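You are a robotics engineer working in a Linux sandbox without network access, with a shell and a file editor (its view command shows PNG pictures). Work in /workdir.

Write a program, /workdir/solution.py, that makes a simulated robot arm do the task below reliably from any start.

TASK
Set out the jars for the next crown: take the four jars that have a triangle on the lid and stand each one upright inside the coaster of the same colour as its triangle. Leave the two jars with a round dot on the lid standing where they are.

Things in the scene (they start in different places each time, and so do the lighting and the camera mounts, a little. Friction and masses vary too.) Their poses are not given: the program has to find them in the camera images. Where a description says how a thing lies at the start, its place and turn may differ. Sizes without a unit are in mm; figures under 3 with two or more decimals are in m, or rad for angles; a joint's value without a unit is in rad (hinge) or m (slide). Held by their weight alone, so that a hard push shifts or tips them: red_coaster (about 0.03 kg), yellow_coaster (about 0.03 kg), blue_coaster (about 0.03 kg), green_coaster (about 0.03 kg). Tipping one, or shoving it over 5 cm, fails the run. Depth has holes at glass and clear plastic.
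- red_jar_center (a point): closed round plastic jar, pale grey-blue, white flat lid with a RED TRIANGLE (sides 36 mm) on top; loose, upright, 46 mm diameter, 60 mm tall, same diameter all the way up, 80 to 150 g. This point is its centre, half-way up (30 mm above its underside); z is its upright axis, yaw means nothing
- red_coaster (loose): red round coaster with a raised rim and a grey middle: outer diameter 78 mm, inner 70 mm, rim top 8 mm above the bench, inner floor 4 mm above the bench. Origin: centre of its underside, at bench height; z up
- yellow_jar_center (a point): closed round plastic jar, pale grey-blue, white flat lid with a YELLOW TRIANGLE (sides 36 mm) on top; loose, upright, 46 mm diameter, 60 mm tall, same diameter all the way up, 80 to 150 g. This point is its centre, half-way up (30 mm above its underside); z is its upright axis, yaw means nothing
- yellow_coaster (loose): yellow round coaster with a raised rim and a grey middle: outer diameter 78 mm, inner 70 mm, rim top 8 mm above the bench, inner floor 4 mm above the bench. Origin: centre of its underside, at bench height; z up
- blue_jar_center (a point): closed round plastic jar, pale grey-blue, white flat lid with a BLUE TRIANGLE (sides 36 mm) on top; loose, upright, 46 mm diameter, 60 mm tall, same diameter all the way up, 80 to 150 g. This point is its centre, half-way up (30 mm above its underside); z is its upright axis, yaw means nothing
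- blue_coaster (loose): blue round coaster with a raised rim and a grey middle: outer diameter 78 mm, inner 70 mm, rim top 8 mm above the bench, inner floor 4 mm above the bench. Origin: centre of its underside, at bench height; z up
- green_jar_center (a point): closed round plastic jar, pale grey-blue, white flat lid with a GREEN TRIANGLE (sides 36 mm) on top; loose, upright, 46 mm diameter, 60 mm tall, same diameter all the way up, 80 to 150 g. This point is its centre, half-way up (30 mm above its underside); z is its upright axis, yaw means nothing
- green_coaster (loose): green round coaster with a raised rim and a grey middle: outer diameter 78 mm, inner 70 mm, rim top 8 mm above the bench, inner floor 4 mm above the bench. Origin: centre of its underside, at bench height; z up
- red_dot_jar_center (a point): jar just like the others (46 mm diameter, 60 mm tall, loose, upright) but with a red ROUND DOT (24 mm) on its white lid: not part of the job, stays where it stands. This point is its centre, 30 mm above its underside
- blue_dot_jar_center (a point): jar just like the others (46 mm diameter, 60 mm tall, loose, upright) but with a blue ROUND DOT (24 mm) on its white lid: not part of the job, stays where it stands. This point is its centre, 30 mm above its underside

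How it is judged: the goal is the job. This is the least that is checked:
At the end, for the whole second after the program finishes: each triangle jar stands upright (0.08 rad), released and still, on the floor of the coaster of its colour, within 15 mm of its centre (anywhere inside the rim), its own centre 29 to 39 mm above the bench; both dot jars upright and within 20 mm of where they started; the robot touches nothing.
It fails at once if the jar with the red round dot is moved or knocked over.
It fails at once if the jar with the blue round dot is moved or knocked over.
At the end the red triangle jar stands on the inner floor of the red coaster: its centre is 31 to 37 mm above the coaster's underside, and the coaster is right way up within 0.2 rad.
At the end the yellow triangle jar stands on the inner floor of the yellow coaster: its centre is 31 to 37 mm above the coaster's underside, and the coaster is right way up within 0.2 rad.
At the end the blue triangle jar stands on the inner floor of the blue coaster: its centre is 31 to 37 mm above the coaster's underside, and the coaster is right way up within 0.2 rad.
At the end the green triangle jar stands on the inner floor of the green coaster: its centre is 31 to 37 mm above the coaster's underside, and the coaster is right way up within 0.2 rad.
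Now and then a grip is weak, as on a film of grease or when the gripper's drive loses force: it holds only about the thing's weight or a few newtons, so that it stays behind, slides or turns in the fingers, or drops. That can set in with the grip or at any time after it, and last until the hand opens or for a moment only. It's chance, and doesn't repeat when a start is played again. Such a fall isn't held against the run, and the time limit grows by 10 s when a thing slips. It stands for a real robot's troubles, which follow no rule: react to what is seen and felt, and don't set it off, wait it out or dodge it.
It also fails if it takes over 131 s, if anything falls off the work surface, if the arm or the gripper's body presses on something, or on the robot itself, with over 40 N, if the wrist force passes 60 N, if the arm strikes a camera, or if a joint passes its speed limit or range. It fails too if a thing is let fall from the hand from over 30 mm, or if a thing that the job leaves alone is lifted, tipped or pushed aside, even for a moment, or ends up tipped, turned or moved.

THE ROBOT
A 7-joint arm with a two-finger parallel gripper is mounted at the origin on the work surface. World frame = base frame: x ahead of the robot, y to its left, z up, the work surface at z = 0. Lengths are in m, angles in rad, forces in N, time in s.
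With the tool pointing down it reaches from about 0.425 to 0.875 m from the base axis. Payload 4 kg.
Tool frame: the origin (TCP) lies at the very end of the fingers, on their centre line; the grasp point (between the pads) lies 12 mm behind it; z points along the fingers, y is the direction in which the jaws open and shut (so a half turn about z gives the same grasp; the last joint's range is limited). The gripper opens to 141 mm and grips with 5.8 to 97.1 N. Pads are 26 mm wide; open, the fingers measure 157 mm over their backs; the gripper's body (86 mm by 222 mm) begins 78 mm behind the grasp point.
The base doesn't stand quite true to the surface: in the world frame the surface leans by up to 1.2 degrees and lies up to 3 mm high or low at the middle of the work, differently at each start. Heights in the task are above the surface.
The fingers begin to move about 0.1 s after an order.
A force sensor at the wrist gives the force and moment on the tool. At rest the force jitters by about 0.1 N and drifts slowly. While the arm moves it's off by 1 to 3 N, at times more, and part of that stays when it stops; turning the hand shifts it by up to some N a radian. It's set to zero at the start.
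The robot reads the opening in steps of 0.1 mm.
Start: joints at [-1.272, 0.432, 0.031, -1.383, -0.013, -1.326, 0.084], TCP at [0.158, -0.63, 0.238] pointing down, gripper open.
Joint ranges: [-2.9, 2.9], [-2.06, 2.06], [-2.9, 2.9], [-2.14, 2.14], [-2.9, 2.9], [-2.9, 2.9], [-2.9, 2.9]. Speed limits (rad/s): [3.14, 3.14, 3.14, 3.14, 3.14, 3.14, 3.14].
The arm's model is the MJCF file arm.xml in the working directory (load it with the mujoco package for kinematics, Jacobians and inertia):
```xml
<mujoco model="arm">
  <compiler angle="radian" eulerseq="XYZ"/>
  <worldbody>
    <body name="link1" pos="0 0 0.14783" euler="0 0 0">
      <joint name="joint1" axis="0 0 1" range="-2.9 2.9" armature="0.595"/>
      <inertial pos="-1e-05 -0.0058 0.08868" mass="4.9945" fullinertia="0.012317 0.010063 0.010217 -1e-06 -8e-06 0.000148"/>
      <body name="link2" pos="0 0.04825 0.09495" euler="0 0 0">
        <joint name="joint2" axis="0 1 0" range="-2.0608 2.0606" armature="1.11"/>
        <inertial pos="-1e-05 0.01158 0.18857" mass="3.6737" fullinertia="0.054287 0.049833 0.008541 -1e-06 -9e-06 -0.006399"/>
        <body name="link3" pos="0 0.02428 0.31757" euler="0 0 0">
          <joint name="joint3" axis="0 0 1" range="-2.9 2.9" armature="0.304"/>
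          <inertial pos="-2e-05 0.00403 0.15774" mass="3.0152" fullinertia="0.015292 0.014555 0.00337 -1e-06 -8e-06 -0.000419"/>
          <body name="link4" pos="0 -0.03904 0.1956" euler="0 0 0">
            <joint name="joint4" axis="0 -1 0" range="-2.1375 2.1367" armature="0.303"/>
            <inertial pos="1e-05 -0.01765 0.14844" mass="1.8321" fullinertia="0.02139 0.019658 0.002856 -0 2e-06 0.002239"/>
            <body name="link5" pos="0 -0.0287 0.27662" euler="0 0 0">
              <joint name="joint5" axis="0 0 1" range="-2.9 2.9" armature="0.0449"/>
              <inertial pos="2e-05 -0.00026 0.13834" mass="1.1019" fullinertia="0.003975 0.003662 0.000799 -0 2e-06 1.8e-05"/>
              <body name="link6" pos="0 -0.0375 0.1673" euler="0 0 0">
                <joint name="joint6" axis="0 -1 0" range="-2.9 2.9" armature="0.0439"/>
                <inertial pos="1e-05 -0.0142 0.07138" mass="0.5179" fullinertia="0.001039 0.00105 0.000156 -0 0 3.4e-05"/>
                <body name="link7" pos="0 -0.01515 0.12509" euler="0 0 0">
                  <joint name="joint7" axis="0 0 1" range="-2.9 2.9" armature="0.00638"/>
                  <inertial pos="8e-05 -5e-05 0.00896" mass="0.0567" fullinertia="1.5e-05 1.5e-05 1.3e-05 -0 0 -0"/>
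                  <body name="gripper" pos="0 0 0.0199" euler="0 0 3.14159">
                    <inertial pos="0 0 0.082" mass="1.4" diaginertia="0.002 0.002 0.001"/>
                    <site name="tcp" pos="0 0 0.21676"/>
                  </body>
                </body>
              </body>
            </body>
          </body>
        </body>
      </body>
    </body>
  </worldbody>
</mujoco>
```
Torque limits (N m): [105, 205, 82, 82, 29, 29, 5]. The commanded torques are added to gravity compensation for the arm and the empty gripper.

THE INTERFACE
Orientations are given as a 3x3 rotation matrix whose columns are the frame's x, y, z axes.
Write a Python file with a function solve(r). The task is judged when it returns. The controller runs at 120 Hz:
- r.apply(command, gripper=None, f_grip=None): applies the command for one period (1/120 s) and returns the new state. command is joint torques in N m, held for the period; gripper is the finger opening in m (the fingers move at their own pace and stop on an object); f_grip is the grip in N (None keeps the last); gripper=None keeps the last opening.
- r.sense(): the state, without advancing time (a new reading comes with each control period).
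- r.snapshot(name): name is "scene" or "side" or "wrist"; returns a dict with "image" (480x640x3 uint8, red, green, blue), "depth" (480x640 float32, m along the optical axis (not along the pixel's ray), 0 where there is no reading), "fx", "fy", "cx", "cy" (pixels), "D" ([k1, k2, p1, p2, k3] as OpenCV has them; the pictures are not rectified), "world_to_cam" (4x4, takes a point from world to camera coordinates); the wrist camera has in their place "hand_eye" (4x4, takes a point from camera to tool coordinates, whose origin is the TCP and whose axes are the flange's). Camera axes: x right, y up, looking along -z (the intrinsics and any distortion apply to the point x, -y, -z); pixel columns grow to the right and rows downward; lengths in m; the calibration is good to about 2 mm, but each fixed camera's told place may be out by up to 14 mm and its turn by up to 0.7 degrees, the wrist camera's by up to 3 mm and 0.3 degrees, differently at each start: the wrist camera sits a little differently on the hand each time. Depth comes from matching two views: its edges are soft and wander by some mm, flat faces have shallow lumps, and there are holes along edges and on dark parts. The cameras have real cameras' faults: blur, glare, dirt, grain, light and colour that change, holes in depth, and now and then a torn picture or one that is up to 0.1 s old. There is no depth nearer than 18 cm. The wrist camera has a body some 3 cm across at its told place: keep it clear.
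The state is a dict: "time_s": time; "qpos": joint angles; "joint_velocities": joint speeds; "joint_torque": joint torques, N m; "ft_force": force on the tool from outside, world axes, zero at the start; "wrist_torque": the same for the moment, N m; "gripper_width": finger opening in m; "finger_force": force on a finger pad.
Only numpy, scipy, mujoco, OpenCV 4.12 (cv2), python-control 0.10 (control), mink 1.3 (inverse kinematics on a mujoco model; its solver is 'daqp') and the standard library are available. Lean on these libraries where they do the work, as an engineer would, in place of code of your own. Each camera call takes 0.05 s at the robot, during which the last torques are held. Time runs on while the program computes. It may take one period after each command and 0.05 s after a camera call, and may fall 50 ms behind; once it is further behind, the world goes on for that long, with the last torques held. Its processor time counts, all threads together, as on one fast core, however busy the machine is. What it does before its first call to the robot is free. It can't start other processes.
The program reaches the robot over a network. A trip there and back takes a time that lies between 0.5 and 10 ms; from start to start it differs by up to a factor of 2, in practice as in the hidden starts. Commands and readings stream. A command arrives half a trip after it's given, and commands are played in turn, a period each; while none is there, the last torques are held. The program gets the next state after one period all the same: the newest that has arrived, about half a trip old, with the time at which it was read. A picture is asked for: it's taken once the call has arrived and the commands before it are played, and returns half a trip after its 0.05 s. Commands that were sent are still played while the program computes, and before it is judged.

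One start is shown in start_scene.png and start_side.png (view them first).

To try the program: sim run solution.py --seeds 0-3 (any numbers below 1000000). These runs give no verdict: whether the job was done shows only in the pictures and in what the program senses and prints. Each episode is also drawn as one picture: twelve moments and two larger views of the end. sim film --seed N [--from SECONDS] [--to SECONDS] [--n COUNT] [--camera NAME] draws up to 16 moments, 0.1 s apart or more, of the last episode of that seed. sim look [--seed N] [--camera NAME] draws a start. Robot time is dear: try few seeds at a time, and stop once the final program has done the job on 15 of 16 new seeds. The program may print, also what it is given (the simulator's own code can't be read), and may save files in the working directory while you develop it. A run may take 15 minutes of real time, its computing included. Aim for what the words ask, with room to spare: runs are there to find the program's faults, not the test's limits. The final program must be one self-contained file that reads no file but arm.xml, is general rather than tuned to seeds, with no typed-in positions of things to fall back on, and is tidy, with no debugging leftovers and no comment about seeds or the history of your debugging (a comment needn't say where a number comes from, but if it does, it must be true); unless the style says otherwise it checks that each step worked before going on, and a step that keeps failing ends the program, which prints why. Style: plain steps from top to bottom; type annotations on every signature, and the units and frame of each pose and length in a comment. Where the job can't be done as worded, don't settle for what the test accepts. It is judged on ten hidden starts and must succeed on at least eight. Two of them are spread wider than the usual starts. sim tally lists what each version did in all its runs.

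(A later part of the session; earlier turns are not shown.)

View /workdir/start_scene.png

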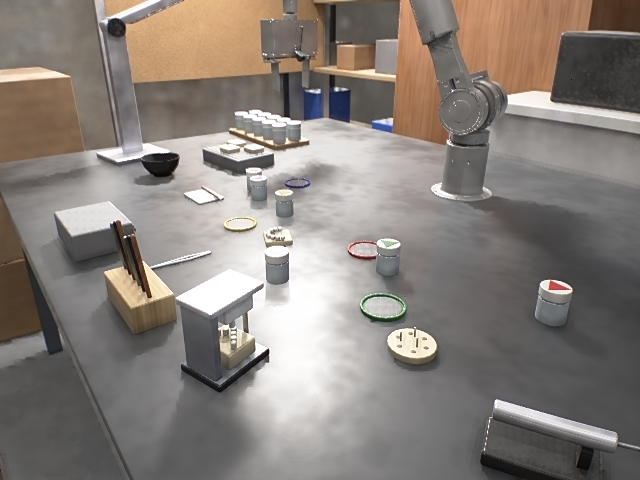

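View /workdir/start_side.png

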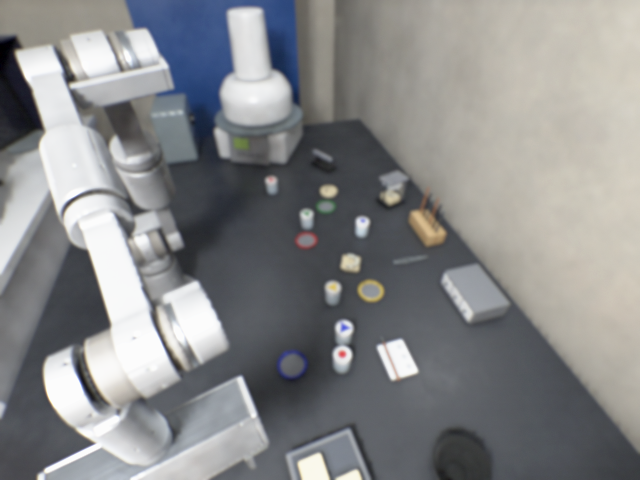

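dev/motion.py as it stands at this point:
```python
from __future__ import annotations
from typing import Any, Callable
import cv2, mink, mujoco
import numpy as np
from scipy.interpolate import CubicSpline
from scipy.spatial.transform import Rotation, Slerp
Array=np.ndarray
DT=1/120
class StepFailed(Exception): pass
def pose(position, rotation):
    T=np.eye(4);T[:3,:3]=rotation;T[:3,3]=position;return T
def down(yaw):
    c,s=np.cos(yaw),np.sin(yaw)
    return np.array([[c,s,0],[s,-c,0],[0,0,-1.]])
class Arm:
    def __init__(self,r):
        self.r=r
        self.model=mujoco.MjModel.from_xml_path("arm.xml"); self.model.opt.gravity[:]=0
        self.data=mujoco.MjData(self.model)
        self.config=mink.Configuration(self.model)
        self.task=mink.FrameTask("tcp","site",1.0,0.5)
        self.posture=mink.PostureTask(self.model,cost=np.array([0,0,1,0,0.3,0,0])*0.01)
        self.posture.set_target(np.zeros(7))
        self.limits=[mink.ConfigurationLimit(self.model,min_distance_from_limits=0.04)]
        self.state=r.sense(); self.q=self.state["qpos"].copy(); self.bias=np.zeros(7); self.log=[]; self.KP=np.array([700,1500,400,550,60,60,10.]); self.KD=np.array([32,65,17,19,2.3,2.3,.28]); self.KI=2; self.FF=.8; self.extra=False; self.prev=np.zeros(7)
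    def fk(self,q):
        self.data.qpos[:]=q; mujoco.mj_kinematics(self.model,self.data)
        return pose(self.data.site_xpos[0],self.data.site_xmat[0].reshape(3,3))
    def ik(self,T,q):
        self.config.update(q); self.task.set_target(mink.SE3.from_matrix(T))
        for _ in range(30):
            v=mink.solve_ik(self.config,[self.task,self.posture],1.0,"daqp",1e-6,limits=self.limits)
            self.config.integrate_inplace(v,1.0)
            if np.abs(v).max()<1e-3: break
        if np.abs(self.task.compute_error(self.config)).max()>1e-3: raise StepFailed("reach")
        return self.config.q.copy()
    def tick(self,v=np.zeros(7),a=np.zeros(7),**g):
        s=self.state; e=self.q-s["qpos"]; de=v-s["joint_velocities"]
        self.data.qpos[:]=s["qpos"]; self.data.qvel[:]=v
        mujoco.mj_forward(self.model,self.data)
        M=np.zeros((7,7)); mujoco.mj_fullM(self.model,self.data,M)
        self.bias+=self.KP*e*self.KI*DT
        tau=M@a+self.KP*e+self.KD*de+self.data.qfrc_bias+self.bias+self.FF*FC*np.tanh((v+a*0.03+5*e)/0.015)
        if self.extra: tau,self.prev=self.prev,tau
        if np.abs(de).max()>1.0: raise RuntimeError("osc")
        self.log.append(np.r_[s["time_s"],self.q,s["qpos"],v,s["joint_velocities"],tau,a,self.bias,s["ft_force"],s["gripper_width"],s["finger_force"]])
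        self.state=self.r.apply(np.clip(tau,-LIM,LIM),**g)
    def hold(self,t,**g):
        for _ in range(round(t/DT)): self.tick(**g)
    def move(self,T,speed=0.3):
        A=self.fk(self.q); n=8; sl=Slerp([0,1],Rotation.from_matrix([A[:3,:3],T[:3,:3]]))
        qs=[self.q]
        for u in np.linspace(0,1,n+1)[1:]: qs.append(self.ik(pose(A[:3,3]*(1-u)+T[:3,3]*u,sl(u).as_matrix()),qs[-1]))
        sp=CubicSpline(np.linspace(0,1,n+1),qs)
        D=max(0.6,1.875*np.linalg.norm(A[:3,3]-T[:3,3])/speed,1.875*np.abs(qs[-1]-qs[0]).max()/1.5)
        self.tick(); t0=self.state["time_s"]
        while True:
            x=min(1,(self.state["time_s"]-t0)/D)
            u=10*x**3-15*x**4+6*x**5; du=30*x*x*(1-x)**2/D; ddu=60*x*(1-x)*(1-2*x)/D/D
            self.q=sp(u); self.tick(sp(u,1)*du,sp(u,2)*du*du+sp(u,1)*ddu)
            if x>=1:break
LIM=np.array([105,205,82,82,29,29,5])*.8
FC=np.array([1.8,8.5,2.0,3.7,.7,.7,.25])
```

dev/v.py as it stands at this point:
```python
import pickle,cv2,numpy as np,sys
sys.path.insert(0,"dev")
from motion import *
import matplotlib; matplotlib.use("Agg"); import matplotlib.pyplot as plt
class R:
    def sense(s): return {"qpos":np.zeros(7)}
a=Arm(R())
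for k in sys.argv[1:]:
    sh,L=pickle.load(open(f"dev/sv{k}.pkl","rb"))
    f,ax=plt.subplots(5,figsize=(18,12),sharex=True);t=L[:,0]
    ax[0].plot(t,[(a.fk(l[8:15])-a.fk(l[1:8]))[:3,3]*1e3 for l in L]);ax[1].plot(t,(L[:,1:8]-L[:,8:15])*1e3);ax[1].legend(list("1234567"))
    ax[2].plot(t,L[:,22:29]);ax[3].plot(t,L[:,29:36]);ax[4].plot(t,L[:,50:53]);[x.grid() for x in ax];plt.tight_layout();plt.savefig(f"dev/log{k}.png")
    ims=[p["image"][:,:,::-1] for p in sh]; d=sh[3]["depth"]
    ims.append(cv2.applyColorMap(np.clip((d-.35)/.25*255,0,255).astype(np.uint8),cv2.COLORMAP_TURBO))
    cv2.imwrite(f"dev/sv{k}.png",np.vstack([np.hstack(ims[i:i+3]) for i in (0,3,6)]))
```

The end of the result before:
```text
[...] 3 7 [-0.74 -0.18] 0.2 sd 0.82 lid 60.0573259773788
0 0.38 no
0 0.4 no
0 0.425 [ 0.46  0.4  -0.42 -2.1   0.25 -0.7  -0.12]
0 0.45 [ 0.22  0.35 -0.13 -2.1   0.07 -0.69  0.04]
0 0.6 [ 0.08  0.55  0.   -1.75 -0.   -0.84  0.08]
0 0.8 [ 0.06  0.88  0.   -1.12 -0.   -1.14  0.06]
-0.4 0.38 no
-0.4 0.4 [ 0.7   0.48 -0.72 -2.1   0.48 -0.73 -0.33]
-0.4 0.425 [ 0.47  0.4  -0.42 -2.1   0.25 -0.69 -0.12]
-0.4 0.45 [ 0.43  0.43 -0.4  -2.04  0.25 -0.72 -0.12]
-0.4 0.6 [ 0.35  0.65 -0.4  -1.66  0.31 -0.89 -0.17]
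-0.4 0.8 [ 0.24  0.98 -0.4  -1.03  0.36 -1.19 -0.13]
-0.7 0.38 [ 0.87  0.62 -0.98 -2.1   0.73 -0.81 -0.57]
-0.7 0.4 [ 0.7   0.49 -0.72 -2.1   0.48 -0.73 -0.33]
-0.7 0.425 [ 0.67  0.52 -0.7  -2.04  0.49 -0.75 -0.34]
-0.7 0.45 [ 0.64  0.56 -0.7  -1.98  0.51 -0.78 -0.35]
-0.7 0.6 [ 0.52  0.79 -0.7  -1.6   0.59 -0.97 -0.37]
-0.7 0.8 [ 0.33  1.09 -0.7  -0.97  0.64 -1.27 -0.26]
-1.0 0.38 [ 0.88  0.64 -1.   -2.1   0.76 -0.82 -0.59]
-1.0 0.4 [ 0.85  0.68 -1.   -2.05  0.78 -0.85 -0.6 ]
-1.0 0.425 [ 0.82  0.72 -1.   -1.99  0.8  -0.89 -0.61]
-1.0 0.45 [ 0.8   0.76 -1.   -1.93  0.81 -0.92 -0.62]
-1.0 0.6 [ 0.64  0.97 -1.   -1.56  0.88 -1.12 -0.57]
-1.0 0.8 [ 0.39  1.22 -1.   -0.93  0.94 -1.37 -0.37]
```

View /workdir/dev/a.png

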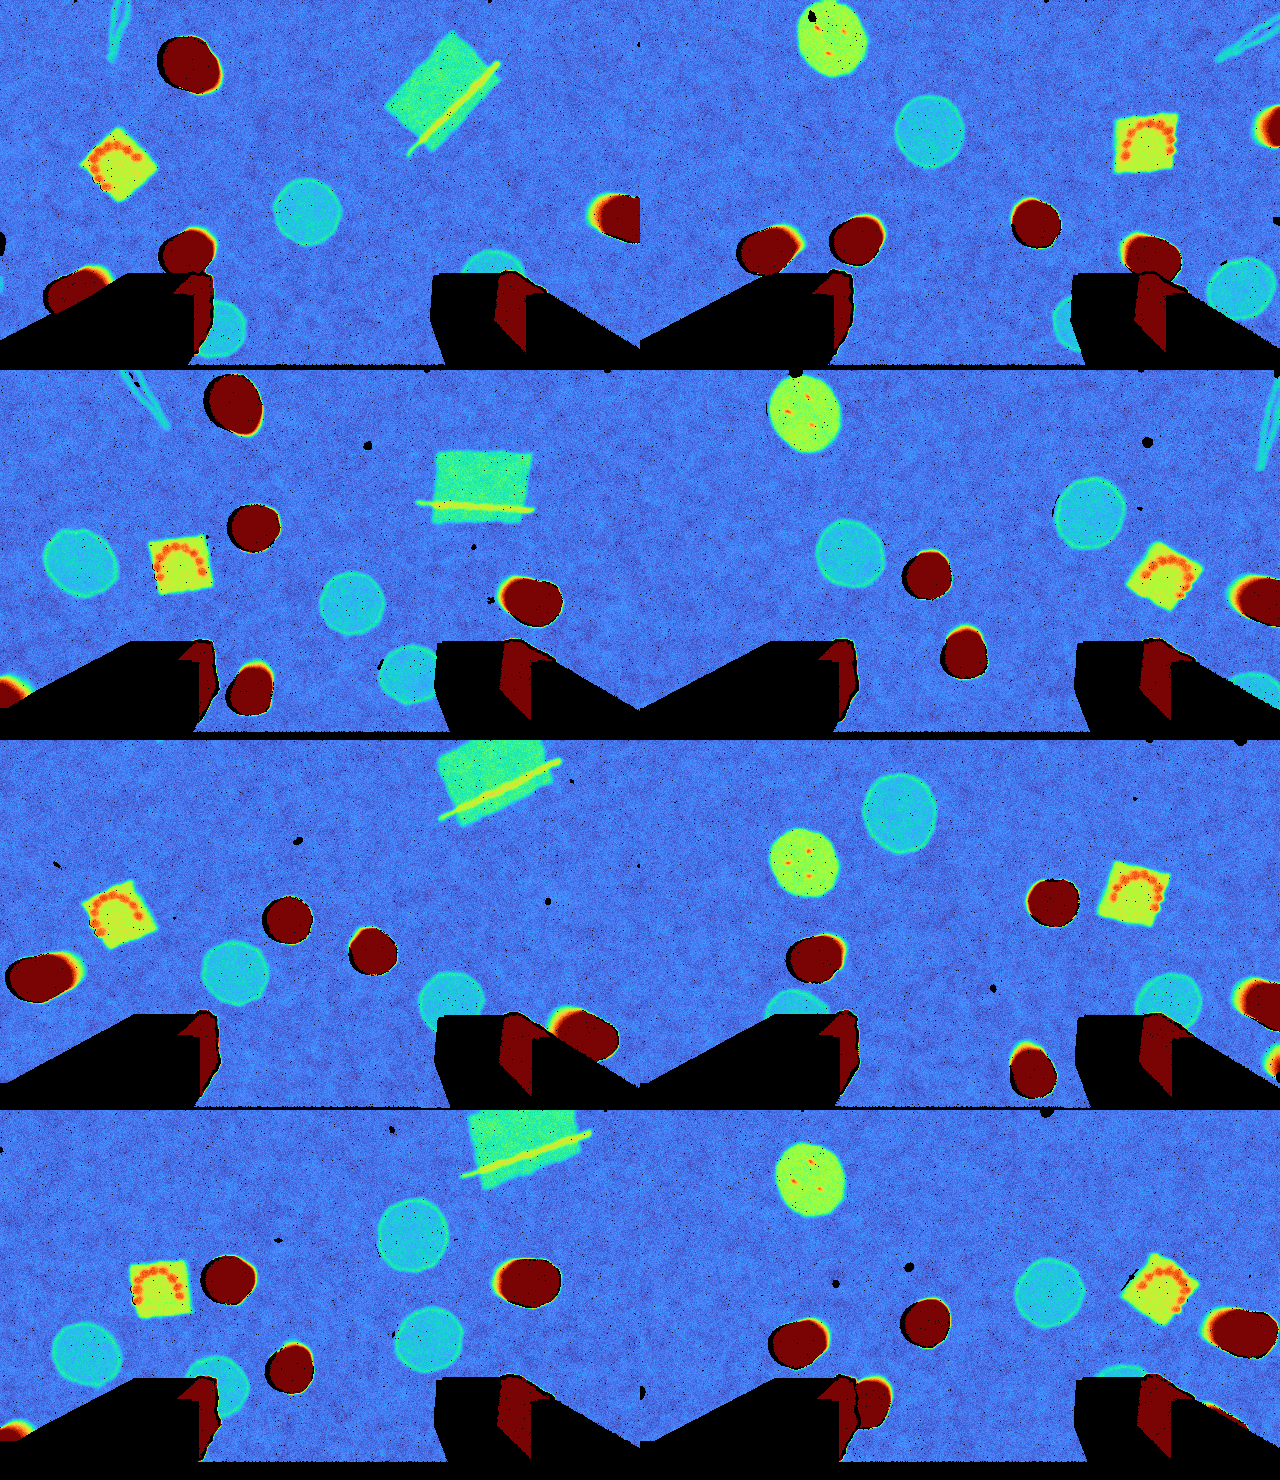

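```bash
cd /workdir && cat > solution.py <<'E'
"""Stand each jar with a triangle on its lid in the coaster of the triangle's colour.

The wrist camera surveys the bench. Then each jar is looked at closely, gripped, carried low along
a free route with the camera watching its lid, set down by feel, and looked at again.

Units are m, rad, s and N. A pose is a 4x4 matrix. The frames are:
  world  the robot's base frame
  bench  the world frame, tilted and raised so that z = 0 is the measured work surface
  tool   origin at the finger tips (TCP), z along the fingers, y along the jaws' travel
"""
from __future__ import annotations

from dataclasses import dataclass
from functools import lru_cache
from typing import Any, Callable

import cv2
import mink
import mujoco
import numpy as np
from scipy import ndimage
from scipy.interpolate import CubicSpline
from scipy.optimize import least_squares
from scipy.spatial.transform import Rotation
from skimage_placeholder import nothing

Array = np.ndarray

# The things (m).
JAR_RADIUS = 0.023
JAR_HEIGHT = 0.060
COASTER_FLOOR = 0.004  # above the bench
COASTER_RIM = 0.008  # above the bench
RING_RADIUS = 0.036  # middle of a coaster's coloured ring
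HUES = {"red": 0.0, "yellow": 0.85, "green": 2.15, "blue": -2.15}  # rad round the grey axis

# Handling (m unless stated; heights are of the TCP, bench frame).
SURVEY_HEIGHT = 0.34
SURVEY_RADII = (0.53, 0.66, 0.42)  # from the base axis; later sweeps only if something is missing
SURVEY_BEARINGS = np.linspace(-1.0, 1.0, 7)  # rad about the base axis
LOOK_HEIGHT = 0.14
LOOK_SETBACK = 0.035  # along the tool's -x, so that the fingers hide nothing of the jar
HOVER_HEIGHT = 0.09
GRIP_HEIGHT = 0.022  # above the jar's underside
OPENING = 0.074
GRIP_FORCE = 35.0  # N
CARRY_GAP = 0.009  # between the jar's underside and whatever it passes over
SLIP_SHIFT = 0.0015  # apparent shift of the lid in the tool frame that counts as a slip
PLACED_WITHIN = 0.009  # jar's axis to coaster's centre
TRAVEL_SPEED, CARRY_SPEED, APPROACH_SPEED, TOUCH_SPEED = 0.35, 0.14, 0.07, 0.015  # m/s
TRIES = 5

# Joint servo, one entry per joint.
PERIOD = 1 / 120  # s
STIFFNESS = np.array([700, 1500, 400, 550, 60, 60, 10.0])  # N m/rad
DAMPING = np.array([32, 65, 17, 19, 2.3, 2.3, 0.28])  # N m s/rad
FRICTION = np.array([1.5, 7.0, 1.7, 3.0, 0.55, 0.55, 0.2])  # N m, the share that is fed forward
MAX_TORQUE = 0.5 * np.array([105, 205, 82, 82, 29, 29, 5.0])  # N m
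JOINT_SPEED = 1.2  # rad/s
ELBOW_TURN = -0.6  # rad at joint 3; keeps joint 4 off its limit close to the base

# Height map (m, bench frame).
CELL = 0.005
MAP_ORIGIN = np.array([0.0, -0.9])
MAP_SHAPE = (200, 360)
CELL_XY = MAP_ORIGIN + CELL * np.moveaxis(np.indices(MAP_SHAPE), 0, -1)
LOW_THING = 0.011  # anything lower is no more in the way than a coaster


class StepFailed(Exception):
    """A step did not have the effect it should have had."""


# ---------------------------------------------------------------- geometry

def pose(position: Array, rotation: Array) -> Array:
    """The pose with this position (m) and 3x3 rotation, in the frame they are given in."""
    result = np.eye(4)
    result[:3, :3], result[:3, 3] = rotation, position
    return result


def transform(frame: Array, points: Array) -> Array:
    """Points (m) given in `frame`, in the frame that its pose is given in."""
    return points @ frame[:3, :3].T + frame[:3, 3]


def heading(angle: float) -> Array:
    """The level unit vector at `angle` (rad) from the x axis."""
    return np.array([np.cos(angle), np.sin(angle)])


def bearing(xy: Array) -> float:
    """The angle (rad) of a level vector from the x axis."""
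    return float(np.arctan2(xy[1], xy[0]))


def pointing_down(xy: Array, height: float, yaw: float) -> Array:
    """Tool pose (bench frame): TCP at xy and height (m), tool x axis at yaw (rad)."""
    c, s = heading(yaw)
    return pose(np.append(xy, height), np.array([[c, s, 0], [s, -c, 0], [0, 0, -1.0]]))


def fit_plane(points: Array) -> Array:
    """Fit z = a x + b y + c to the bench among points (m, any nearly level frame): (a, b, c)."""
    terms = np.c_[points[:, :2], np.ones(len(points))]
    plane = np.zeros(3)
    for tolerance in (0.03, 0.012, 0.005, 0.003, 0.002):  # m
        near = np.abs(points[:, 2] - terms @ plane) < tolerance
        if near.sum() < 100:
            raise StepFailed("the depth picture does not show the bench")
        plane = np.linalg.lstsq(terms[near], points[near, 2], rcond=None)[0]
    return plane


# ---------------------------------------------------------------- arm

def smooth_ramp(x: float) -> Array:
    """Distance, speed and acceleration of a ramp from speed 0 at x = 0 to speed 1 at x = 1."""
    c = min(max(x, 0.0), 1.0)
    return np.array([c**3 - c**4 / 2 + max(x - 1, 0), 3 * c**2 - 2 * c**3, 6 * c - 6 * c**2])


class Arm:
    """Torque servo and tool motions. Poses passed in and out are in the bench frame."""

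    def __init__(self, robot: Any) -> None:
        self.robot = robot
        self.model = mujoco.MjModel.from_xml_path("arm.xml")
        self.model.opt.gravity[:] = 0  # the robot compensates gravity itself
        self.data = mujoco.MjData(self.model)
        self.config = mink.Configuration(self.model)
        self.reach = mink.FrameTask("tcp", "site", position_cost=1.0, orientation_cost=0.5)
        self.elbow = mink.PostureTask(self.model, cost=0.01 * np.eye(7)[2])
        self.elbow.set_target(ELBOW_TURN * np.eye(7)[2])
        self.limits = [mink.ConfigurationLimit(self.model, min_distance_from_limits=0.05)]
        self.bench = np.eye(4)  # pose of the bench frame in the world frame
        self.state = robot.sense()
        self.goal = self.state["qpos"].copy()  # rad, the joint angles being held
        self.motors = self.goal.copy()  # rad, estimated on the motor side of the gears' play
        self.trim = np.zeros(7)  # N m, integral action
        self.force = np.zeros(3)  # N, world frame, smoothed wrist force
        self.opening = self.state["gripper_width"]  # m, as ordered

    def tool(self, joints: Array | None = None) -> Array:
        """Tool pose (bench frame) at the given joint angles (rad), or else at the measured ones."""
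        self.data.qpos[:] = self.state["qpos"] if joints is None else joints
        mujoco.mj_kinematics(self.model, self.data)
        site = self.data.site("tcp")
        return np.linalg.inv(self.bench) @ pose(site.xpos, site.xmat.reshape(3, 3))

    def aim(self) -> tuple[Array, float, float]:
        """The place being held: TCP xy and height (m) and tool yaw (rad), bench frame."""
        tool = self.tool(self.goal)
        return tool[:2, 3], float(tool[2, 3]), bearing(tool[:2, 0])

    def joints_for(self, tool: Array, near: Array) -> Array:
        """Joint angles (rad), close to `near`, that give the tool pose (bench frame)."""
        self.config.update(near)
        self.reach.set_target(mink.SE3.from_matrix(self.bench @ tool))
        for _ in range(40):
            step = mink.solve_ik(self.config, [self.reach, self.elbow], 1.0, "daqp",
                                 damping=1e-6, limits=self.limits)
            self.config.integrate_inplace(step / max(1.0, 3 * np.abs(step).max()), 1.0)
            if np.abs(step).max() < 1e-3:
                break
        if np.abs(self.reach.compute_error(self.config)).max() > 1e-3:
            raise StepFailed(f"the point {tool[:3, 3].round(3)} m is out of reach")
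        return self.config.q.copy()

    def send(self, torque: Array) -> None:
        """Apply joint torques (N m) for one period and update the estimates."""
        old = self.state
        new = self.state = self.robot.apply(np.clip(torque, -MAX_TORQUE, MAX_TORQUE),
                                            gripper=self.opening, f_grip=GRIP_FORCE)
        elapsed = new["time_s"] - old["time_s"]
        if elapsed < 2.5 * PERIOD:
            self.motors += elapsed * (new["joint_velocities"] + old["joint_velocities"]) / 2
            self.motors += 2.0 * elapsed * (new["qpos"] - self.motors)
        else:
            self.motors += new["qpos"] - old["qpos"]
        self.force += 0.35 * (new["ft_force"] - self.force)

    def servo(self, speed: Array, acceleration: Array) -> None:
        """Track self.goal for one period, at a joint speed (rad/s) and acceleration (rad/s^2)."""
        error = self.goal - self.motors
        self.data.qpos[:], self.data.qvel[:], self.data.qacc[:] = self.goal, speed, acceleration
        mujoco.mj_inverse(self.model, self.data)
        self.trim = np.clip(self.trim + 2.0 * PERIOD * STIFFNESS * error, -FRICTION, FRICTION)
        friction = FRICTION * np.tanh((speed + 0.03 * acceleration + 3.0 * error) / 0.015)
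        self.send(self.data.qfrc_inverse + friction + self.trim + STIFFNESS * error
                  + DAMPING * (speed - self.state["joint_velocities"]))

    def hold(self, seconds: float) -> None:
        """Servo on the spot."""
        for _ in range(round(seconds / PERIOD)):
            self.servo(np.zeros(7), np.zeros(7))

    def rest(self, seconds: float = 2 * PERIOD) -> None:
        """Leave the arm to its joint friction, which holds it still while the program computes."""
        for _ in range(round(seconds / PERIOD)):
            self.send(-DAMPING * self.state["joint_velocities"] / 2)
        self.trim[:] = 0

    def follow(self, joints: list[Array], speed: float, max_force: float = 25.0,
               halt: Callable[[], bool] | None = None) -> bool:
        """Move through joint angles (rad) at a TCP speed (m/s); True if it ended on a contact.

        A change of wrist force above max_force (N) stops the arm at once; `halt` stops it gently.
        """
        knots = np.array([self.goal, *joints])
        places = np.array([self.tool(q)[:3, 3] for q in knots])
        spans = np.maximum(np.linalg.norm(np.diff(places, axis=0), axis=1) / speed,
                           np.abs(np.diff(knots, axis=0)).max(axis=1) / JOINT_SPEED)
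        path = CubicSpline(np.r_[0, np.cumsum(spans + 1e-4)], knots)
        ramp = float(np.clip(speed / 0.4, 0.15, 0.6))  # s
        brake_at = path.x[-1]  # s
        self.hold(2 * PERIOD)
        start, free_force = self.state["time_s"], self.force.copy()
        while (t := self.state["time_s"] - start) < brake_at + ramp:
            if np.linalg.norm(self.force - free_force) > max_force:
                self.goal, self.trim = self.motors.copy(), np.zeros(7)
                self.hold(0.1)
                return True
            along, rate, push = smooth_ramp(t / ramp) - smooth_ramp((t - brake_at) / ramp)
            along *= ramp
            self.goal = path(along)
            self.servo(path(along, 1) * rate,
                       path(along, 2) * rate**2 + path(along, 1) * push / ramp)
            if halt is not None and t < brake_at and halt():
                brake_at = min(brake_at, self.state["time_s"] - start)
        self.goal = path(brake_at)
        self.hold(0.1)
        return False

    def move(self, tools: list[Array], speed: float, max_force: float = 25.0,
             halt: Callable[[], bool] | None = None) -> bool:
        """As follow, through tool poses (bench frame)."""
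        self.rest()
        joints = [self.goal]
        for tool in tools:
            joints.append(self.joints_for(tool, joints[-1]))
        return self.follow(joints[1:], speed, max_force, halt)

    def sweep_to(self, xy: Array, height: float, yaw: float) -> list[Array]:
        """Tool poses on a sweep about the base axis to xy, height (m) and yaw (rad), bench frame."""
        xy0, height0, yaw0 = self.aim()
        start = [np.hypot(*xy0), bearing(xy0), height0, bearing(heading(yaw0 - bearing(xy0)))]
        end = [np.hypot(*xy), bearing(xy), height, bearing(heading(yaw - bearing(xy)))]
        return [pointing_down(radius * heading(angle), z, angle + turn)
                for radius, angle, z, turn in np.linspace(start, end, 7)[1:]]

    def go(self, xy: Array, height: float, yaw: float, speed: float = TRAVEL_SPEED) -> None:
        """Move through free space to xy, height (m) and yaw (rad), bench frame."""
        if self.move(self.sweep_to(xy, height, yaw), speed):
            raise StepFailed("the hand ran into something")

    def lower(self, height: float, speed: float, max_force: float) -> bool:
        """Go straight down to a height (m, bench frame); True if a force (N) stopped it sooner."""
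        xy, _, yaw = self.aim()
        return self.move(self.sweep_to(xy, height, yaw), speed, max_force)

    def set_fingers(self, opening: float) -> float:
        """Order an opening (m), wait for the fingers to stop, and return the opening reached."""
        self.opening = opening
        self.hold(0.2)
        for _ in range(20):
            before = self.state["gripper_width"]
            self.hold(0.1)
            if abs(self.state["gripper_width"] - before) < 0.0005:
                break
        return self.state["gripper_width"]


# ---------------------------------------------------------------- pictures

@lru_cache(maxsize=1)
def pixel_rays(fx: float, fy: float, cx: float, cy: float, distortion: tuple[float, ...]) -> Array:
    """For each pixel, the point (m, camera frame) that it shows at a depth of 1 m."""
    pixels = np.indices((480, 640), dtype=np.float32)[::-1].transpose(1, 2, 0).reshape(-1, 1, 2)
    matrix = np.array([[fx, 0, cx], [0, fy, cy], [0, 0, 1]])
    flat = cv2.undistortPoints(pixels, matrix, np.array(distortion)).reshape(480, 640, 2)
    return np.dstack([flat[..., 0], -flat[..., 1], -np.ones((480, 640), np.float32)])


class View:
    """A wrist picture, and the frame in which things are to be measured in it."""

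    def __init__(self, shot: dict[str, Any], tool: Array) -> None:
        """`tool` is the tool's pose in the view's frame."""
        self.shot = shot
        self.camera = tool @ shot["hand_eye"]  # pose in the view's frame

    def points(self) -> Array:
        """The point (m, view's frame) of each pixel; NaN for holes and for the robot's fingers."""
        shot = self.shot
        rays = pixel_rays(shot["fx"], shot["fy"], shot["cx"], shot["cy"], tuple(shot["D"]))
        depth = cv2.medianBlur(shot["depth"], 3)
        depth[depth < 0.23] = np.nan
        return transform(self.camera.astype(np.float32), rays * depth[..., None])

    def relief(self) -> Array:
        """As points, but with z measured from the bench as this very picture shows it."""
        points = self.points()
        a, b, c = fit_plane(points[::6, ::6].reshape(-1, 3))
        points[..., 2] -= a * points[..., 0] + b * points[..., 1] + c
        return points

    def plan(self, centre: Array, half: float, step: float) -> tuple[Array, Array]:
        """Redraw the picture on a level square about `centre` (m, view's frame).

        Returns its colours and, for each of its pixels, the xy offset (m) from the centre.
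        """
        count = round(half / step)
        offsets = step * (np.moveaxis(np.indices((2 * count + 1,) * 2, np.float32), 0, -1) - count)
        spots = np.dstack([offsets, np.zeros(offsets.shape[:2])]) + centre
        rays = transform(np.linalg.inv(self.camera), spots) * [1, -1, -1]
        x, y = rays[..., 0] / rays[..., 2], rays[..., 1] / rays[..., 2]
        shot, r2 = self.shot, x * x + y * y
        k1, k2, p1, p2, k3 = shot["D"]
        gain = 1 + r2 * (k1 + r2 * (k2 + r2 * k3))
        u = shot["cx"] + shot["fx"] * (x * gain + 2 * p1 * x * y + p2 * (r2 + 2 * x * x))
        v = shot["cy"] + shot["fy"] * (y * gain + 2 * p2 * x * y + p1 * (r2 + 2 * y * y))
        colours = cv2.remap(shot["image"], u.astype(np.float32), v.astype(np.float32),
                            cv2.INTER_LINEAR)
        return colours.astype(np.float32), offsets


def look(arm: Arm) -> View:
    """Bring the arm to rest and take a wrist picture, to be measured in the bench frame."""
    arm.hold(0.1)
    arm.rest(0.15)  # a picture can be 0.1 s old
    return View(arm.robot.snapshot("wrist"), arm.tool())


def chroma(colours: Array) -> Array:
    """Colours as complex numbers: the angle is the hue (rad), the size the distance from grey."""
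    return colours @ np.exp(2j * np.pi / 3 * np.arange(3)).astype(np.complex64)


@dataclass
class Mark:
    """The mark on a lid."""

    centre: Array  # m, xyz in the frame of the view it was found in
    colour: str
    triangle: bool


def read_mark(view: View, lid: Array) -> Mark | None:
    """The mark on a level lid within some 6 mm of the point `lid` (m, view's frame), if any."""
    step = 0.0007  # m
    colours, offsets = view.plan(lid, 0.030, step)
    radii = np.linalg.norm(offsets, axis=-1)
    white = np.percentile(colours[radii < JAR_RADIUS], 85, axis=0)
    tint = chroma(colours / (white + 1))
    ink = tint[radii < 0.004].mean()
    if abs(ink) < 0.07:
        return None
    labels, _ = ndimage.label((tint / ink).real > 0.5)
    middle = labels[len(labels) // 2, len(labels) // 2]
    spots = offsets[labels == middle]
    if middle == 0 or not 200e-6 < len(spots) * step**2 < 800e-6:  # m^2
        return None
    shift = spots.mean(axis=0)
    spokes = (spots - shift) @ [1, 1j]
    threefold = abs((spokes**3).sum()) / (np.abs(spokes)**3).sum()  # 0 for a disc
    colour = max(HUES, key=lambda name: np.cos(np.angle(ink) - HUES[name]))
    return Mark(lid + np.append(shift, 0), colour, threefold > 0.3)


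def find_marks(view: View, relief: Array) -> list[Mark]:
    """The marks (bench frame) on the lids of the standing jars that are in full view."""
    labels, count = ndimage.label(np.abs(relief[..., 2] - JAR_HEIGHT - 0.002) < 0.008)
    marks = []
    for label in np.flatnonzero(np.bincount(labels.ravel(), minlength=count + 1) > 400)[1:]:
        top = relief[labels == label]
        spread = np.sqrt(np.linalg.eigvalsh(np.cov(top[:, :2].T)))  # half the radius, for a disc
        if np.abs(2 * spread - JAR_RADIUS).max() < 0.005:
            mark = read_mark(view, np.append(top[:, :2].mean(axis=0), np.median(top[:, 2])))
            if mark is not None:
                marks.append(mark)
    return marks


def find_rings(view: View, xy: Array, reach: float, names: list[str]) -> dict[str, tuple[Array, float]]:
    """For each named colour, the best coaster ring within `reach` (m) of xy (m, bench frame).

    Gives the ring's centre xy (m, bench frame) and the share of its circle that is seen.
    """
    step = 0.0015  # m
    colours, offsets = view.plan(np.append(xy, COASTER_RIM - 0.002), reach + 0.045, step)
    tint = chroma(colours)
    circle = np.abs(step * np.hypot(*(np.indices((55, 55)) - 27)) - RING_RADIUS) < 0.002
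    rings = {}
    for name in names:
        turned = tint * np.complex64(np.exp(-1j * HUES[name]))
        strength = np.maximum(turned.real - 1.2 * np.abs(turned.imag), 0)
        ridge = cv2.morphologyEx(strength, cv2.MORPH_TOPHAT, np.ones((11, 11), np.uint8))
        lit = (ridge > 12) & (ridge > 0.5 * strength)  # thin coloured lines, not discs or flares
        votes = cv2.filter2D(lit * np.float32(1), -1, circle / circle.sum(),
                             borderType=cv2.BORDER_CONSTANT)
        peak = np.unravel_index(votes.argmax(), votes.shape)
        if votes[peak] > 0.2:
            lit &= np.abs(np.linalg.norm(offsets - offsets[peak], axis=-1) - RING_RADIUS) < 0.007
            spots, weights = offsets[lit].astype(float), np.sqrt(ridge[lit])
            fit = least_squares(lambda c: weights * (np.linalg.norm(spots - c, axis=1) - RING_RADIUS),
                                offsets[peak].astype(float))
            rings[name] = (xy + fit.x, float(votes[peak]))
    return rings


# ---------------------------------------------------------------- what is on the bench

@dataclass
class Scene:
    """What is known of the bench (m, bench frame)."""

    jars: dict[str, Array]  # xyz of the lid's centre of each triangle jar
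    coasters: dict[str, Array]  # xy of each centre
    clutter: Array  # height in each map cell of all but the triangle jars; NaN where unseen

    def heights(self, without: str) -> Array:
        """The height map (m) with all triangle jars in it but the one named."""
        heights = np.nan_to_num(self.clutter)
        for colour, lid in self.jars.items():
            if colour != without:
                heights[distance_map(lid[:2]) < JAR_RADIUS + 0.002] = lid[2]
        return heights


def distance_map(xy: Array) -> Array:
    """The distance (m) of each map cell from xy (m, bench frame)."""
    return np.linalg.norm(CELL_XY - xy, axis=-1)


def cell_of(xy: Array) -> tuple[Array, ...]:
    """Map indices of one or more places xy (m, bench frame)."""
    cells = np.clip(np.rint((xy - MAP_ORIGIN) / CELL), 0, np.array(MAP_SHAPE) - 1)
    return tuple(cells.astype(int).T)


def height_map(relief: Array) -> Array:
    """The highest point (m, bench frame) that a view shows in each map cell; NaN for none."""
    z = np.ascontiguousarray(relief[..., 2])
    smeared = cv2.morphologyEx(np.nan_to_num(z), cv2.MORPH_GRADIENT, np.ones((3, 3))) > 0.010
    points = relief[np.isfinite(z) & ~smeared]
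    heights = np.full(MAP_SHAPE, -np.inf)
    np.maximum.at(heights, cell_of(points[:, :2]), points[:, 2].astype(float))
    return np.where(np.isfinite(heights), heights, np.nan)


def consensus(places: list[Array]) -> Array:
    """The mean of the largest group of places (m, one frame) that agree to within 15 mm."""
    stack = np.array(places)
    agree = np.linalg.norm(stack[:, None] - stack, axis=-1) < 0.015
    return stack[agree[agree.sum(axis=1).argmax()]].mean(axis=0)


def read_scene(views: list[View]) -> Scene:
    """Gather jars, coasters and clutter from views in the bench frame."""
    lids: dict[str, list[Array]] = {}
    rings: dict[str, list[Array]] = {}
    maps = []
    for view in views:
        relief = view.relief()
        maps.append(height_map(relief))
        for mark in find_marks(view, relief):
            if mark.triangle:
                lids.setdefault(mark.colour, []).append(mark.centre)
        middle = np.nanmedian(relief[::8, ::8, :2], axis=(0, 1))
        for colour, (xy, seen) in find_rings(view, middle, 0.28, list(HUES)).items():
            if seen > 0.6 and not maps[-1][cell_of(xy)] > LOW_THING:
                rings.setdefault(colour, []).append(xy)
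    scene = Scene({colour: consensus(found) for colour, found in lids.items()},
                  {colour: consensus(found) for colour, found in rings.items()},
                  np.ma.median(np.ma.masked_invalid(maps), axis=0).filled(np.nan))
    for lid in scene.jars.values():
        scene.clutter[distance_map(lid[:2]) < JAR_RADIUS + 0.012] = 0
    for xy in scene.coasters.values():
        scene.clutter[distance_map(xy) < RING_RADIUS + 0.004] = COASTER_RIM
    return scene


def clearance(occupied: Array) -> Array:
    """The distance (m) from each map cell to the nearest occupied one."""
    return CELL * ndimage.distance_transform_edt(~occupied)


def free_yaw(heights: Array, xy: Array) -> float:
    """The tool yaw (rad) at xy (m, bench frame) that leaves fingers and hand the most room."""
    finger_room = clearance(heights > GRIP_HEIGHT - 0.010)
    hand_room = clearance(heights > GRIP_HEIGHT + 0.070)

    def merit(turn: float) -> float:
        jaws = heading(bearing(xy) + turn + np.pi / 2)
        fingers = finger_room[cell_of(xy + np.outer([-1, 1], jaws) * (OPENING / 2 + 0.008))].min()
        hand = hand_room[cell_of(xy + np.outer([-1, 0, 1], jaws) * 0.09)].min() - 0.035
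        return min(fingers, hand, 0.04) - 0.004 * abs(turn)

    return bearing(xy) + max(np.linspace(-np.pi / 2, np.pi / 2, 13), key=merit)


def plan_route(scene: Scene, colour: str) -> Array:
    """Places xy (m, bench frame) from a jar to its coaster, over bare bench as far as possible."""
    heights = scene.heights(without=colour)
    start, end = scene.jars[colour][:2], scene.coasters[colour]
    room = clearance(heights > LOW_THING)
    low_room = clearance((heights > 0.004) & (distance_map(end) > 0.05))
    radius = distance_map(np.zeros(2))
    cost = (1 + 10 * np.clip(1 - (room - 0.04) / 0.04, 0, 1)**2 + 100 * (room < 0.04)
            + 300 * (clearance(heights > 0.04) < 0.045) + 6 * (low_room < JAR_RADIUS + 0.01)
            + 10 * np.isnan(scene.clutter) + 1000 * ((radius < 0.42) | (radius > 0.8)))
    index = np.arange(cost.size).reshape(MAP_SHAPE)
    pairs = [(index[:-1], index[1:], 1.0), (index[:, :-1], index[:, 1:], 1.0),
             (index[:-1, :-1], index[1:, 1:], 2**0.5), (index[:-1, 1:], index[1:, :-1], 2**0.5)]
    tails, heads, lengths = (np.concatenate(part) for part in zip(
        *[(a.ravel(), b.ravel(), np.full(a.size, length)) for a, b, length in pairs]))
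    graph = coo_array((lengths * (cost.flat[tails] + cost.flat[heads]), (tails, heads)),
                      shape=(cost.size, cost.size))
    _, onward = dijkstra(graph, directed=False, indices=index[cell_of(end)], return_predecessors=True)
    cells = [index[cell_of(start)]]
    while onward[cells[-1]] >= 0:
        cells.append(onward[cells[-1]])
    places = np.vstack([[start] * 12, CELL_XY.reshape(-1, 2)[cells], [end] * 12])
    places = ndimage.gaussian_filter1d(places, 3.5, axis=0, mode="nearest")
    along = np.r_[0, np.cumsum(np.linalg.norm(np.diff(places, axis=0), axis=1))]
    stops = np.linspace(0, along[-1], 3 + int(along[-1] / 0.02))
    return np.column_stack([np.interp(stops, along, axis) for axis in places.T])


def floor_under(heights: Array, xy: Array) -> float:
    """The height (m) that the underside of a jar held at xy (m, bench frame) has to clear."""
    distance = distance_map(xy)
    floor = max(heights[distance < JAR_RADIUS + 0.009].max(),
                heights[distance < JAR_RADIUS + 0.019].max() - GRIP_HEIGHT)
    return COASTER_RIM if floor < LOW_THING else floor + 0.02  # depth misses the tips of thin pins


# ---------------------------------------------------------------- the steps

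def survey(arm: Arm) -> Scene:
    """Sweep the wrist camera over the bench, set the bench frame, and find everything on it."""
    first = pointing_down(SURVEY_RADII[0] * heading(SURVEY_BEARINGS[0]), SURVEY_HEIGHT,
                          SURVEY_BEARINGS[0])
    if arm.follow([arm.joints_for(first, arm.goal)], 0.2):
        raise StepFailed("the hand ran into something")
    shots = []
    for sweep, radius in enumerate(SURVEY_RADII):
        for angle in SURVEY_BEARINGS[::(-1)**sweep]:
            if shots:
                arm.go(radius * heading(angle), SURVEY_HEIGHT, angle)
            shots.append((look(arm).shot, arm.state["qpos"]))
        if sweep == 0:
            cloud = [View(shot, arm.tool(joints)).points()[::6, ::6] for shot, joints in shots]
            a, b, c = fit_plane(np.reshape(cloud, (-1, 3)))
            arm.bench = pose(np.array([0, 0, c]), Rotation.from_rotvec([b, -a, 0]).as_matrix())
        scene = read_scene([View(shot, arm.tool(joints)) for shot, joints in shots])
        missing = ([f"{colour} jar" for colour in HUES if colour not in scene.jars]
                   + [f"{colour} coaster" for colour in HUES if colour not in scene.coasters])
        if not missing:
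            return scene
    raise StepFailed("could not find the " + ", the ".join(missing))


def inspect(arm: Arm, scene: Scene, colour: str, yaw: float) -> bool:
    """Measure a jar from close by, at a tool yaw (rad); True if it stands in its coaster."""
    for extra_height, aside in ((0, 0), (0.03, 0.03), (0.03, -0.03), (0.16, 0)):  # m
        arm.go(scene.jars[colour][:2] - LOOK_SETBACK * heading(yaw)
               + aside * heading(yaw + np.pi / 2), LOOK_HEIGHT + extra_height, yaw)
        views = [look(arm), look(arm)]
        lids = [mark.centre for view in views for mark in find_marks(view, view.relief())
                if mark.triangle and mark.colour == colour]
        if len(lids) == 2 and np.linalg.norm(lids[0] - lids[1]) < 0.002:
            break
    else:
        raise StepFailed(f"the {colour} jar is not to be seen standing where it should be")
    lid = scene.jars[colour] = np.mean(lids, axis=0)
    if np.linalg.norm(lid[:2] - scene.coasters[colour]) > 0.09:
        return False
    measure_coaster(scene, colour, views[-1])
    return bool(np.linalg.norm(lid[:2] - scene.coasters[colour]) < PLACED_WITHIN
                and abs(lid[2] - JAR_HEIGHT - COASTER_FLOOR) < 0.003)


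def measure_coaster(scene: Scene, colour: str, view: View) -> None:
    """Update a coaster's place from a close view, if that shows enough of its ring."""
    xy, seen = find_rings(view, scene.coasters[colour], 0.05, [colour]).get(colour, (None, 0.0))
    if seen > 0.35:
        scene.coasters[colour] = xy


class Grip:
    """Watches a gripped jar, by the fingers' opening and by its mark in the wrist camera."""

    def __init__(self, arm: Arm, lid: Array) -> None:
        """`lid` is the lid's centre (m, bench frame) as measured before the fingers closed."""
        self.arm = arm
        self.lid = transform(np.linalg.inv(arm.tool()), lid)  # m, tool frame
        self.lid[1] = 0.0  # the jaws have centred it
        marks = [mark for mark in (self.see_mark() for _ in range(3)) if mark is not None]
        if not marks:
            raise StepFailed("the lid is not to be seen between the fingers")
        self.mark = np.median(marks, axis=0)  # m, tool frame; the hand hides a little of it
        self.lid[1] = self.mark[1]
        self.next_look = 0.0  # s

    def see_mark(self) -> Array | None:
        """Where (m, tool frame) the mark appears, on the plane in which the lid was gripped."""
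        mark = read_mark(View(self.arm.robot.snapshot("wrist"), np.eye(4)), self.lid)
        return None if mark is None else mark.centre

    def empty(self) -> bool:
        """Whether the fingers have closed on nothing."""
        return self.arm.state["gripper_width"] < 2 * JAR_RADIUS - 0.004

    def slipped(self) -> bool:
        """Whether the jar has left the fingers, or two pictures running show it moved in them."""
        if self.empty():
            return True
        for _ in range(2):
            mark = self.see_mark()
            if mark is not None and np.linalg.norm(mark - self.mark) < SLIP_SHIFT:
                return False
        return True

    def slipped_on_the_way(self) -> bool:
        """As slipped, but takes pictures seldom enough for a moving arm to stay on its path."""
        now = self.arm.state["time_s"]
        if now < self.next_look:
            return self.empty()
        self.next_look = now + 0.25
        return self.slipped()


def pick(arm: Arm, lid: Array, yaw: float) -> Grip:
    """Grip the jar whose lid's centre is `lid` (m, bench frame), at a tool yaw (rad)."""
    arm.go(lid[:2], HOVER_HEIGHT, yaw, 0.15)
    if arm.lower(lid[2] - JAR_HEIGHT + GRIP_HEIGHT, APPROACH_SPEED, max_force=10.0):
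        raise StepFailed("a finger landed on something")
    width = arm.set_fingers(0.03)
    if abs(width - 2 * JAR_RADIUS) > 0.004:
        raise StepFailed(f"the fingers closed to {1000 * width:.0f} mm, which is not a jar")
    arm.rest()
    return Grip(arm, lid)


def carry(arm: Arm, scene: Scene, colour: str, grip: Grip) -> None:
    """Carry the gripped jar low until it hangs over the middle of its coaster."""
    heights = scene.heights(without=colour)
    route = plan_route(scene, colour)
    floors = np.array([floor_under(heights, xy) for xy in route])
    height = floors.max() + CARRY_GAP + GRIP_HEIGHT
    xy, _, yaw = arm.aim()
    arm.go(xy, height, yaw, APPROACH_SPEED)
    if grip.slipped():
        raise StepFailed("the jar slipped as it was lifted")

    def should_stop() -> bool:
        nearest = np.linalg.norm(route - arm.tool()[:2, 3], axis=1).argmin()
        room_to_set_down = floors[nearest:nearest + 4].max() <= COASTER_RIM
        return grip.empty() or (room_to_set_down and grip.slipped_on_the_way())

    yaws = np.linspace(yaw, free_yaw(heights, route[-1]), len(route))
    tools = [pointing_down(xy, height, yaw) for xy, yaw in zip(route[1:], yaws[1:])]
    if arm.move(tools, CARRY_SPEED, halt=should_stop):
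        raise StepFailed("the jar ran into something")
    view = look(arm)
    if grip.slipped():
        raise StepFailed("the jar slipped on the way")
    if np.linalg.norm(arm.aim()[0] - route[-1]) > 0.003:
        raise StepFailed("the jar seemed to slip on the way")
    measure_coaster(scene, colour, view)
    jar_offset = (arm.tool()[:3, :3] @ grip.lid)[:2]  # m, bench frame
    arm.go(scene.coasters[colour] - jar_offset, height, yaws[-1], 0.03)


def put_down(arm: Arm, scene: Scene, colour: str) -> None:
    """Lower a jar in the fingers until it is felt to stand, let go, and rise clear of it."""
    xy, height, yaw = arm.aim()
    if arm.opening < OPENING and abs(arm.state["gripper_width"] - 2 * JAR_RADIUS) < 0.004:
        near = GRIP_HEIGHT + COASTER_RIM + CARRY_GAP
        if height < near + 0.005 or not arm.lower(near, 0.04, max_force=6.0):
            arm.lower(GRIP_HEIGHT - 0.003, TOUCH_SPEED, max_force=3.5)
    scene.jars[colour][:2] = xy
    if arm.set_fingers(OPENING) < OPENING - 0.005:
        raise StepFailed("the fingers do not open")
    arm.go(xy, max(height, HOVER_HEIGHT), yaw, 0.12)


def set_out(arm: Arm, scene: Scene, colour: str) -> None:
    """Stand one jar in its coaster, starting again from wherever it is after a mishap."""
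    for _ in range(TRIES):
        yaw = free_yaw(scene.heights(without=colour), scene.jars[colour][:2])
        if inspect(arm, scene, colour, yaw):
            return
        try:
            grip = pick(arm, scene.jars[colour], yaw)
            carry(arm, scene, colour, grip)
        except StepFailed as trouble:
            print(f"{colour}: {trouble}")
        put_down(arm, scene, colour)
        at_coaster = np.linalg.norm(scene.jars[colour][:2] - scene.coasters[colour]) < 0.02
        if at_coaster and inspect(arm, scene, colour, arm.aim()[2]):
            return
    raise StepFailed(f"the {colour} jar is not in its coaster after {TRIES} tries")


def solve(r: Any) -> None:
    """Survey the bench, then set out the four jars, the nearest first."""
    arm = Arm(r)
    try:
        scene = survey(arm)
        arm.opening = OPENING
        waiting = list(HUES)
        while waiting:
            here = arm.aim()[0]
            colour = min(waiting, key=lambda name: np.linalg.norm(scene.jars[name][:2] - here))
            set_out(arm, scene, colour)
            waiting.remove(colour)
            off = np.linalg.norm(scene.jars[colour][:2] - scene.coasters[colour])  # m
            print(f"{colour}: stands in its coaster, {1000 * off:.1f} mm from the centre")
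    except StepFailed as trouble:
        print(f"Stopped: {trouble}")
    arm.rest(0.1)
E
python - <<'E'
s=open("/workdir/solution.py").read()
s=s.replace("from scipy.spatial.transform import Rotation\nfrom skimage_placeholder import nothing\n","from scipy.sparse import coo_array\nfrom scipy.sparse.csgraph import dijkstra\nfrom scipy.spatial.transform import Rotation\n")
open("/workdir/solution.py","w").write(s)
E
cat > dev/off.py <<'E'
import sys,pickle,time; sys.path.insert(0,".")
from solution import *
import matplotlib; matplotlib.use("Agg"); import matplotlib.pyplot as plt
np.set_printoptions(precision=1,suppress=True,linewidth=200)
f,ax=plt.subplots(4,figsize=(14,22))
for k in range(4):
    sh,L=pickle.load(open(f"dev/sv{k}.pkl","rb"))
    a,b,c=fit_plane(np.reshape([View(p,p["tool"]).points()[::6,::6] for p in sh[:7]],(-1,3)))
    B=pose(np.array([0,0,c]),Rotation.from_rotvec([b,-a,0]).as_matrix())
    V=[View(p,np.linalg.inv(B)@p["tool"]) for p in sh]
    out=[]
    for i,v in enumerate(V):
        rel=v.relief()
        for m in find_marks(v,rel): out.append((m.colour+("T" if m.triangle else "o"),i,str(m.centre*1e3)))
        for n,(xy,s) in find_rings(v,np.nanmedian(rel[::8,::8,:2],axis=(0,1)),.28,list(HUES)).items(): out.append((n+"R",i,str(xy*1e3)+" %.2f"%s))
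    for n in sorted({o[0] for o in out}): print(k,n,*[f"{o[1]}:{o[2]}" for o in out if o[0]==n])
    t=time.process_time(); sc=read_scene(V[:7]); print("t",time.process_time()-t)
    ax[k].imshow(sc.clutter,extent=(-.9025,.8975,.9975,-.0025),vmin=0,vmax=.06,cmap="turbo"); ax[k].set_ylim(.85,.15)
    for n in HUES:
        t=time.process_time(); rt=plan_route(sc,n); H=sc.heights(n); print(n,max(floor_under(H,x) for x in rt),time.process_time()-t)
        ax[k].plot(rt[:,1],rt[:,0],".-",color=n); ax[k].add_patch(plt.Circle(rt[0,::-1],.023,color=n))
        for p in(rt[0],rt[-1]):
            j=heading(free_yaw(H,p)+np.pi/2)*.045; ax[k].plot([p[1]-j[1],p[1]+j[1]],[p[0]-j[0],p[0]+j[0]],"w")
        sc.jars[n][:2]=sc.coasters[n]
plt.tight_layout();plt.savefig("dev/a.png")
E
python dev/off.py
```

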